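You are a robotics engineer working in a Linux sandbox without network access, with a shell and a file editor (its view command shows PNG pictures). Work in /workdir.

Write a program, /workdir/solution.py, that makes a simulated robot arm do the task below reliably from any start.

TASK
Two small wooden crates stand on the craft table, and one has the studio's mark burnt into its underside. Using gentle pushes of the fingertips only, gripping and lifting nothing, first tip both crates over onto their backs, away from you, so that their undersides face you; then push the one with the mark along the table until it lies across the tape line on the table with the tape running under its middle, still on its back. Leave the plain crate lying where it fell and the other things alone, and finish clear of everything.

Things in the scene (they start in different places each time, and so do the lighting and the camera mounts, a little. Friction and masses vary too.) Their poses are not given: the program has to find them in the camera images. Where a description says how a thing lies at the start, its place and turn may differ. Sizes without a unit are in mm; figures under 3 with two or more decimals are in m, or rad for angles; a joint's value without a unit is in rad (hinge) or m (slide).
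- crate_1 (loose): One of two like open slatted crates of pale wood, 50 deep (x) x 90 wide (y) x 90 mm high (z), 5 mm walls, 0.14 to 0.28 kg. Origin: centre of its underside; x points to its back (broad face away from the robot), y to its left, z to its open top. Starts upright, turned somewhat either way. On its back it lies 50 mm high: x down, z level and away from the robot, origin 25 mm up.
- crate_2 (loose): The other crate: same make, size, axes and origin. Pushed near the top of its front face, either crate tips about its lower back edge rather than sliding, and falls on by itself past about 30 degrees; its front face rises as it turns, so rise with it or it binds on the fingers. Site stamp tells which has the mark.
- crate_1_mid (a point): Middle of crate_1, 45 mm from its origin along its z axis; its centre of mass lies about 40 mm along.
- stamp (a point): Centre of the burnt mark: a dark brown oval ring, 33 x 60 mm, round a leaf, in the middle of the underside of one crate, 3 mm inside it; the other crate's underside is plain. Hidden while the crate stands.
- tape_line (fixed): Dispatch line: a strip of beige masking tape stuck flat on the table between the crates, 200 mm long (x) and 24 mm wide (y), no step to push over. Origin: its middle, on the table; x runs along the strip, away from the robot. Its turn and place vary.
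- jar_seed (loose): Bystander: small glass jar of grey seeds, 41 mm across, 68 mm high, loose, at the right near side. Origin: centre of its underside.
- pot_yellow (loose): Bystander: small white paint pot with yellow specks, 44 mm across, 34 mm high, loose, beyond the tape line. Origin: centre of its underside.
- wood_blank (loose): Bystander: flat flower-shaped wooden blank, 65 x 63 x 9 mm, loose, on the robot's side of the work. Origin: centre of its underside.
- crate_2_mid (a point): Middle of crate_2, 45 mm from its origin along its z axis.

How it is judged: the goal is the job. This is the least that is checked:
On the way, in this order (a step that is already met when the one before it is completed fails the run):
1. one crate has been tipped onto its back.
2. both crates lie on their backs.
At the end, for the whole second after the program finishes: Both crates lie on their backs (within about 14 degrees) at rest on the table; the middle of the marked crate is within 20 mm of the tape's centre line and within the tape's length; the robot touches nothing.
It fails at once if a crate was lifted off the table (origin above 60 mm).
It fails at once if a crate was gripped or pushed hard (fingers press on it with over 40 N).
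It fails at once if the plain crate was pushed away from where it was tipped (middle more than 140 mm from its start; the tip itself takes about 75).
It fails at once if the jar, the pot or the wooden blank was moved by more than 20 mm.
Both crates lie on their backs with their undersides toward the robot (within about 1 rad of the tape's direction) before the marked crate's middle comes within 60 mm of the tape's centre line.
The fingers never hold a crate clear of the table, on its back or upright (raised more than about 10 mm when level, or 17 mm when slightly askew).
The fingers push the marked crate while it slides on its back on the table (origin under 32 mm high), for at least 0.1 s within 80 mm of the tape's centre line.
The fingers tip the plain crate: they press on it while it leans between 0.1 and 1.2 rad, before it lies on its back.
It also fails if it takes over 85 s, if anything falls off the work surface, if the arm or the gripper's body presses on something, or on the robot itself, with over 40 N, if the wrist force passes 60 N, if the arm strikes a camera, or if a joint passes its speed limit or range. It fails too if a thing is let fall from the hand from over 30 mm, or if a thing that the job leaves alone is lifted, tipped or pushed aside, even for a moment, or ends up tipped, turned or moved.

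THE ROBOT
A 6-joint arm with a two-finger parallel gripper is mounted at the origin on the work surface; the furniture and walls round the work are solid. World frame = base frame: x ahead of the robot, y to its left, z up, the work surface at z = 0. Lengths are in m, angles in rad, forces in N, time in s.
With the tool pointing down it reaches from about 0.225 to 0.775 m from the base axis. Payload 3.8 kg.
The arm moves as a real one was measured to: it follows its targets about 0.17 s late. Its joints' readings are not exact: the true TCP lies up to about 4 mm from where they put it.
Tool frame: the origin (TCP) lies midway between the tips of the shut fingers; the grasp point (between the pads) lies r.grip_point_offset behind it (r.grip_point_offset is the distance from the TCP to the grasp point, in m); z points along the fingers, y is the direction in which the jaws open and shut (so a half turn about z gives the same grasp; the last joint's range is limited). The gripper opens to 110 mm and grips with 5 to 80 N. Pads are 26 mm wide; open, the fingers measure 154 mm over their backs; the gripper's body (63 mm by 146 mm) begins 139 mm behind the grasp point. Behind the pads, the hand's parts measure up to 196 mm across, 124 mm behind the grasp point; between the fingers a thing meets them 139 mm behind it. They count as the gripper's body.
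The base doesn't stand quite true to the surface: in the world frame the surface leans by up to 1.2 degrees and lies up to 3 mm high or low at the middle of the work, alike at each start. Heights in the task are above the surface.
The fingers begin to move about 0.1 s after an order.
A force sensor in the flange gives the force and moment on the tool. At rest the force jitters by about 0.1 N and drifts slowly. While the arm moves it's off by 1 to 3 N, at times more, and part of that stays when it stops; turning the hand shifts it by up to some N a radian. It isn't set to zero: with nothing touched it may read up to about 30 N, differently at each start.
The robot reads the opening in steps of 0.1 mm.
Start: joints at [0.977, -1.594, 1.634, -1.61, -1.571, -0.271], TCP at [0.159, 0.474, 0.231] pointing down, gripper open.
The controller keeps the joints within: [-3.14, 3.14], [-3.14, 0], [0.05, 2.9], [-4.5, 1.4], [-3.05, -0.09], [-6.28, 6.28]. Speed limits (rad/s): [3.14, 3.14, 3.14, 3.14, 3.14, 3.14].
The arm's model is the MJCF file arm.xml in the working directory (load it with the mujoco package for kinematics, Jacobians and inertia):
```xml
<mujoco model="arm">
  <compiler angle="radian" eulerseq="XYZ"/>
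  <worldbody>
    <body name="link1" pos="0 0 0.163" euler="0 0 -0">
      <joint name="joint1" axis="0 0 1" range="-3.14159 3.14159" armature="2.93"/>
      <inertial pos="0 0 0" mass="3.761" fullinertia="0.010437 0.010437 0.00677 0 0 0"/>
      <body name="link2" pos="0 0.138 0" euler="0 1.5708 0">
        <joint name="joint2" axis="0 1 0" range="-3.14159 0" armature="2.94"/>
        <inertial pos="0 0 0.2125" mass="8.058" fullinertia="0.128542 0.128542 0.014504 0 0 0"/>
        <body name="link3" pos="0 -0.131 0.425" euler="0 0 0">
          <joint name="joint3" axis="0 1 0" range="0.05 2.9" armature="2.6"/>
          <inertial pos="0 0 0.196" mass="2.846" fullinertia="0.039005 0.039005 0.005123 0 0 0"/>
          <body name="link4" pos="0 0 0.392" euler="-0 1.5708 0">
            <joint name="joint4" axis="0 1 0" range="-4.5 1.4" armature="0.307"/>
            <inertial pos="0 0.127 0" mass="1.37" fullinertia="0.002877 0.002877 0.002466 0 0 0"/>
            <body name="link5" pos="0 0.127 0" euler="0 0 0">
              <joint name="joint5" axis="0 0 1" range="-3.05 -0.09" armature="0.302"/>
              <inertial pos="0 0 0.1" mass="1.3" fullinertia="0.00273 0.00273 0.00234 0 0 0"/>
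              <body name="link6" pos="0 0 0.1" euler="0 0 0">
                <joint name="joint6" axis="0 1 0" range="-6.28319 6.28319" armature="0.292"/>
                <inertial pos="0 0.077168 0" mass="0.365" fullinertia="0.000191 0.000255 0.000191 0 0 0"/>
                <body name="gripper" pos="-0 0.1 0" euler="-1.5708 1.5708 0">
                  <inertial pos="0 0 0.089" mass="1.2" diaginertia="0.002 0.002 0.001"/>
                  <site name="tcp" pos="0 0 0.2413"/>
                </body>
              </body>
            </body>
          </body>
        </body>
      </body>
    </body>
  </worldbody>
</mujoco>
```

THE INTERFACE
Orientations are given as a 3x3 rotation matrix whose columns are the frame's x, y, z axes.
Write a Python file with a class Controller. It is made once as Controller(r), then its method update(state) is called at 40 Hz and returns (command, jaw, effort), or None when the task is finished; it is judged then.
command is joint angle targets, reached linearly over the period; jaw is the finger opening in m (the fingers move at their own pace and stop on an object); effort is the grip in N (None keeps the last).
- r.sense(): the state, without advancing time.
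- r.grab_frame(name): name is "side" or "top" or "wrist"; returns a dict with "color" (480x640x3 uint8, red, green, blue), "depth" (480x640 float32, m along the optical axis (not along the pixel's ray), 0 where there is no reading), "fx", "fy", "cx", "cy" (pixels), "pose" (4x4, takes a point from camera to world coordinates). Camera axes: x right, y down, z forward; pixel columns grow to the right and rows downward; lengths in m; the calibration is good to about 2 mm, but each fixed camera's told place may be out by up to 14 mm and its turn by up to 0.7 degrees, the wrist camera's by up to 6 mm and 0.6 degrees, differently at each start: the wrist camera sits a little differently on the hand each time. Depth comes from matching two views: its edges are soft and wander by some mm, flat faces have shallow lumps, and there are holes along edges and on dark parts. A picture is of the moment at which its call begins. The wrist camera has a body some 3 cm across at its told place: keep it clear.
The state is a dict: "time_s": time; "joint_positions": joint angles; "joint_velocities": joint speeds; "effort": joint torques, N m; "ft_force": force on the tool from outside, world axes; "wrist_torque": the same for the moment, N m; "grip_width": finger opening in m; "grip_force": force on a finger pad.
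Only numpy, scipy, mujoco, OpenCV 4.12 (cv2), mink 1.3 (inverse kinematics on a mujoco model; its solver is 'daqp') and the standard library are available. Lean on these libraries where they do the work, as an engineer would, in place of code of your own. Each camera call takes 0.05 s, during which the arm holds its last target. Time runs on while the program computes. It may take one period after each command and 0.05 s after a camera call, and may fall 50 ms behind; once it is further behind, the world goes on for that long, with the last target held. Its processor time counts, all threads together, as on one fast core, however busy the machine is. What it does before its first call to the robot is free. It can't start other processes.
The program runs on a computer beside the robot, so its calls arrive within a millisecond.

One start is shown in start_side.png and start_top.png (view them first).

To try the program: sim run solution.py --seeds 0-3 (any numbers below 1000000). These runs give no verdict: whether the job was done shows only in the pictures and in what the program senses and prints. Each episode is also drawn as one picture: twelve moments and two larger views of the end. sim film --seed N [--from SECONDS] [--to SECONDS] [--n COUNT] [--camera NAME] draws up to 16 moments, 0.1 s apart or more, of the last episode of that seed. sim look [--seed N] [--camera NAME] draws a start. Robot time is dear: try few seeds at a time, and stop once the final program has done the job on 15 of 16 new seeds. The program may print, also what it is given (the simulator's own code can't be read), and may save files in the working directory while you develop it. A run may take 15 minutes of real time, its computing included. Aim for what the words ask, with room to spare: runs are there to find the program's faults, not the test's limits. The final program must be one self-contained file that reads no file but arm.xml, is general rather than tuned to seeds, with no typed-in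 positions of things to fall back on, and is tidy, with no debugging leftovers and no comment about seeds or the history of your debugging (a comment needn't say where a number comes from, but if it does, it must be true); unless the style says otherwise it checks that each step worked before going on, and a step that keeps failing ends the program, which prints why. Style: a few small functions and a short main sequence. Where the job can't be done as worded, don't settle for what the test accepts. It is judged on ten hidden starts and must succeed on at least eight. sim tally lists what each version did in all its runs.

View /workdir/start_side.png

View /workdir/start_top.png

```bash
cd /workdir; ls -la; sim --help; nproc; python -c "import matplotlib; print(matplotlib.__version__)"
```

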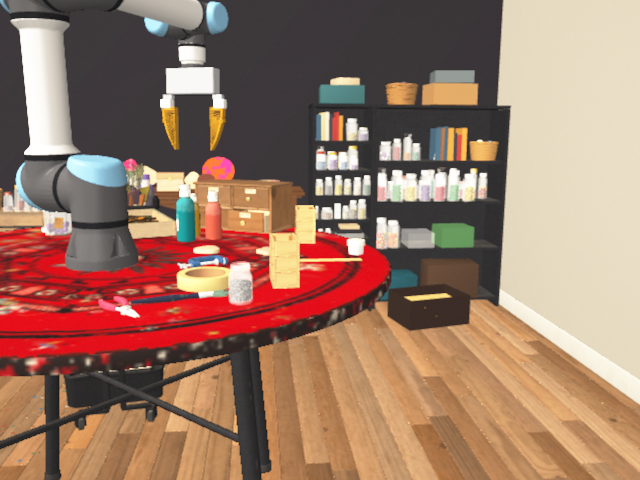

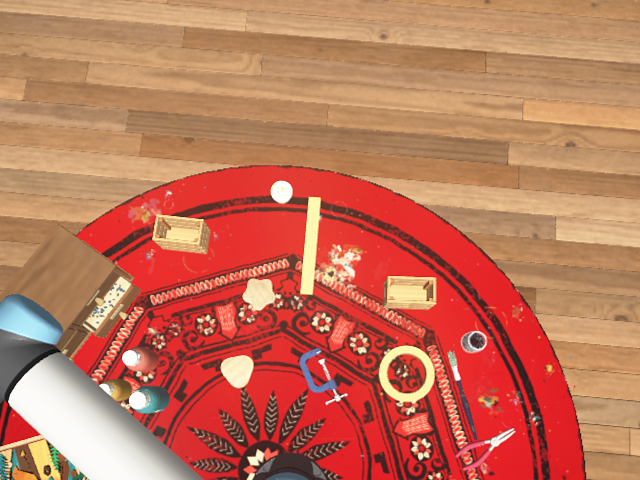

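```text
total 856
drwxr-xr-x  3 agent agent   4096 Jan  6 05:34 .
drwxr-xr-x 23 root  root    4096 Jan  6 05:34 ..
-rw-r--r--  1 agent agent   1907 Jan  1  1970 arm.xml
drwxr-xr-x  2 agent agent   4096 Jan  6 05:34 pics
-rw-r--r--  1 agent agent 407577 Jan  1  1970 start_side.png
-rw-r--r--  1 agent agent 446778 Jan  1  1970 start_top.png
usage: sim [-h] {run,look,film,tally} ...

positional arguments:
  {run,look,film,tally}

options:
  -h, --help            show this help message and exit
4
Traceback (most recent call last):
  File "<string>", line 1, in <module>
    import matplotlib; print(matplotlib.__version__)
    ^^^^^^^^^^^^^^^^^
ModuleNotFoundError: No module named 'matplotlib'
```

```bash
cd /workdir; sim run --help; sim look --help; sim film --help; sim tally; mkdir -p dev; cat > dev/cap.py <<'E'
import numpy as np, pickle, time
class Controller:
    def __init__(s,r):
        s.r=r
        print([a for a in dir(r) if not a.startswith('_')], r.grip_point_offset)
        st=r.sense(); print(st)
        fr={n:r.grab_frame(n) for n in ('top','side','wrist')}
        for n in fr: print(n,fr[n]['fx'],fr[n]['fy'],fr[n]['cx'],fr[n]['cy'],np.round(fr[n]['pose'],3))
        pickle.dump((st,fr),open('/workdir/dev/cap_%d.pkl'%(time.time()*1000),'wb'))
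    def update(s,st): return None
E
sim run dev/cap.py --seeds 0-3; ls dev pics
```

```text
usage: sim run [-h] [--seeds SEEDS] [--film] program

positional arguments:
  program

options:
  -h, --help     show this help message and exit
  --seeds SEEDS
  --film
usage: sim look [-h] [--seed SEED] [--camera CAMERA]

options:
  -h, --help       show this help message and exit
  --seed SEED
  --camera CAMERA
usage: sim film [-h] [--seed SEED] [--from START] [--to STOP] [--n N]
                [--camera CAMERA]

options:
  -h, --help       show this help message and exit
  --seed SEED
  --from START
  --to STOP
  --n N
  --camera CAMERA
no runs yet
seed 0: ran (1.45 s)
  peaks (forces smoothed over 0.04 s; joint_speed as a share of its limit): {'wrist_N': 0.03, 'joint_speed': 0.0}
  printed:
    ['MotionError', 'grab_frame', 'grip_point_offset', 'sense'] 0.0189
    {'time_s': 0.0, 'joint_positions': array([ 0.976692, -1.594308,  1.633824, -1.610292, -1.5708  , -0.271332]), 'joint_velocities': array([-7.37794989e-06, -3.17471190e-04, -1.27018275e-03,  1.63029687e-04,
           -9.66318968e-04, -4.31499762e-04]), 'effort': array([ 2.61379664e-02, -2.31759462e+01, -2.45666539e+01, -2.81367038e+00,
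            1.27693734e-02,  1.47345598e-03]), 'ft_force': array([  3.83615269,   6.88333113, -11.49833746]), 'wrist_torque': array([ 0.29964762, -0.04156004,  0.07561364]), 'grip_force': 0.0, 'grip_width': 0.11049}
    top 679.4880093247318 679.4880093247318 317.8285453317115 237.75130616778682 [[-0.01  -0.978  0.208  0.203]
     [-1.     0.008 -0.009  0.008]
     [ 0.007 -0.208 -0.978  1.346]
     [ 0.     0.     0.     1.   ]]
    side 593.5641683979808 593.5641683979808 312.9952619496908 232.9356325696583 [[ 0.995 -0.042  0.089  0.338]
     [-0.095 -0.164  0.982 -1.314]
     [-0.027 -0.986 -0.167  0.28 ]
     [ 0.     0.     0.     1.   ]]
    wrist 420.07534856797605 420.07534856797605 323.91632603848666 236.10673563003382 [[ 0.948 -0.308 -0.077  0.189]
     [-0.317 -0.919 -0.234  0.55 ]
     [ 0.001  0.246 -0.969  0.454]
     [ 0.     0.     0.     1.   ]]
seed 1: ran (1.45 s)
  peaks (forces smoothed over 0.04 s; joint_speed as a share of its limit): {'wrist_N': 0.03, 'joint_speed': 0.0}
  printed:
    ['MotionError', 'grab_frame', 'grip_point_offset', 'sense'] 0.0189
    {'time_s': 0.0, 'joint_positions': array([ 0.976704, -1.594296,  1.6338  , -1.610316, -1.5708  , -0.271296]), 'joint_velocities': array([-5.94975030e-04,  9.67437712e-05, -1.14485842e-03,  4.81308607e-04,
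            6.68780291e-04,  3.09912814e-04]), 'effort': array([ 2.69441925e-02, -2.31808215e+01, -2.45648138e+01, -2.81311825e+00,
            1.68777221e-02,  3.44848939e-03]), 'ft_force': array([ 0.88973511, -6.91126858, -2.97442326]), 'wrist_torque': array([ 0.01093784, -0.02977617,  0.08048663]), 'grip_force': 0.0, 'grip_width': 0.11049}
    top 679.4880093247318 679.4880093247318 317.8285453317115 237.75130616778682 [[-0.019 -0.983  0.185  0.193]
     [-1.     0.018 -0.008 -0.   ]
     [ 0.004 -0.185 -0.983  1.335]
     [ 0.     0.     0.     1.   ]]
    side 593.5641683979808 593.5641683979808 312.9952619496908 232.9356325696583 [[ 0.996 -0.029  0.08   0.356]
     [-0.085 -0.203  0.976 -1.31 ]
     [-0.012 -0.979 -0.204  0.304]
     [ 0.     0.     0.     1.   ]]
    wrist 420.07534856797605 420.07534856797605 323.91632603848666 236.10673563003382 [[ 0.948 -0.308 -0.077  0.189]
     [-0.317 -0.919 -0.234  0.55 ]
     [ 0.001  0.246 -0.969  0.453]
     [ 0.     0.     0.     1.   ]]
seed 2: ran (1.45 s)
  peaks (forces smoothed over 0.04 s; joint_speed as a share of its limit): {'wrist_N': 0.03, 'joint_speed': 0.0}
  printed:
    ['MotionError', 'grab_frame', 'grip_point_offset', 'sense'] 0.0189
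    {'time_s': 0.0, 'joint_positions': array([ 0.976728, -1.594296,  1.633812, -1.610292, -1.570812, -0.271284]), 'joint_velocities': array([-0.00070094, -0.00043377,  0.00012109,  0.00082325,  0.00025705,
           -0.0010563 ]), 'effort': array([ 2.61513224e-02, -2.31840987e+01, -2.45667992e+01, -2.81374449e+00,
            1.31067240e-02, -2.69176386e-03]), 'ft_force': array([-0.2911978 , -2.34652875, -9.96049076]), 'wrist_torque': array([-0.04386955, -0.14050307,  0.03509014]), 'grip_force': 0.0, 'grip_width': 0.11049}
    top 679.4880093247318 679.4880093247318 317.8285453317115 237.75130616778682 [[-0.026 -0.978  0.207  0.187]
     [-1.     0.026 -0.002 -0.011]
     [-0.004 -0.207 -0.978  1.373]
     [ 0.     0.     0.     1.   ]]
    side 593.5641683979808 593.5641683979808 312.9952619496908 232.9356325696583 [[ 0.996 -0.026  0.083  0.363]
     [-0.087 -0.167  0.982 -1.31 ]
     [-0.011 -0.986 -0.168  0.3  ]
     [ 0.     0.     0.     1.   ]]
    wrist 420.07534856797605 420.07534856797605 323.91632603848666 236.10673563003382 [[ 0.948 -0.308 -0.077  0.189]
     [-0.317 -0.919 -0.234  0.55 ]
     [ 0.001  0.246 -0.969  0.453]
     [ 0.     0.     0.     1.   ]]
seed 3: ran (1.45 s)
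  peaks (forces smoothed over 0.04 s; joint_speed as a share of its limit): {'wrist_N': 0.03, 'joint_speed': 0.0}
  printed:
    ['MotionError', 'grab_frame', 'grip_point_offset', 'sense'] 0.0189
    {'time_s': 0.0, 'joint_positions': array([ 0.976704, -1.594296,  1.6338  , -1.610304, -1.570776, -0.271296]), 'joint_velocities': array([-0.00084087,  0.00037151, -0.00032627,  0.0009924 , -0.00042567,
           -0.00085676]), 'effort': array([ 2.30396178e-02, -2.31896047e+01, -2.45676368e+01, -2.80957345e+00,
            1.48611307e-02, -5.46839833e-04]), 'ft_force': array([3.35513392, 0.22396793, 0.77713638]), 'wrist_torque': array([-0.00660769, -0.03878884,  0.02606953]), 'grip_force': 0.0, 'grip_width': 0.11049}
    top 679.4880093247318 679.4880093247318 317.8285453317115 237.75130616778682 [[-0.012 -0.981  0.191  0.201]
     [-1.     0.011 -0.008 -0.011]
     [ 0.005 -0.191 -0.981  1.366]
     [ 0.     0.     0.     1.   ]]
    side 593.5641683979808 593.5641683979808 312.9952619496908 232.9356325696583 [[ 0.995  0.012  0.102  0.338]
     [-0.098 -0.201  0.975 -1.309]
     [ 0.032 -0.98  -0.199  0.299]
     [ 0.     0.     0.     1.   ]]
    wrist 420.07534856797605 420.07534856797605 323.91632603848666 236.10673563003382 [[ 0.948 -0.308 -0.077  0.189]
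     [-0.317 -0.919 -0.234  0.55 ]
     [ 0.001  0.246 -0.969  0.454]
     [ 0.     0.     0.     1.   ]]
4 run
dev:
cap.py
cap_1799213662438.pkl
cap_1799213662479.pkl
cap_1799213662489.pkl
cap_1799213662655.pkl

pics:
```

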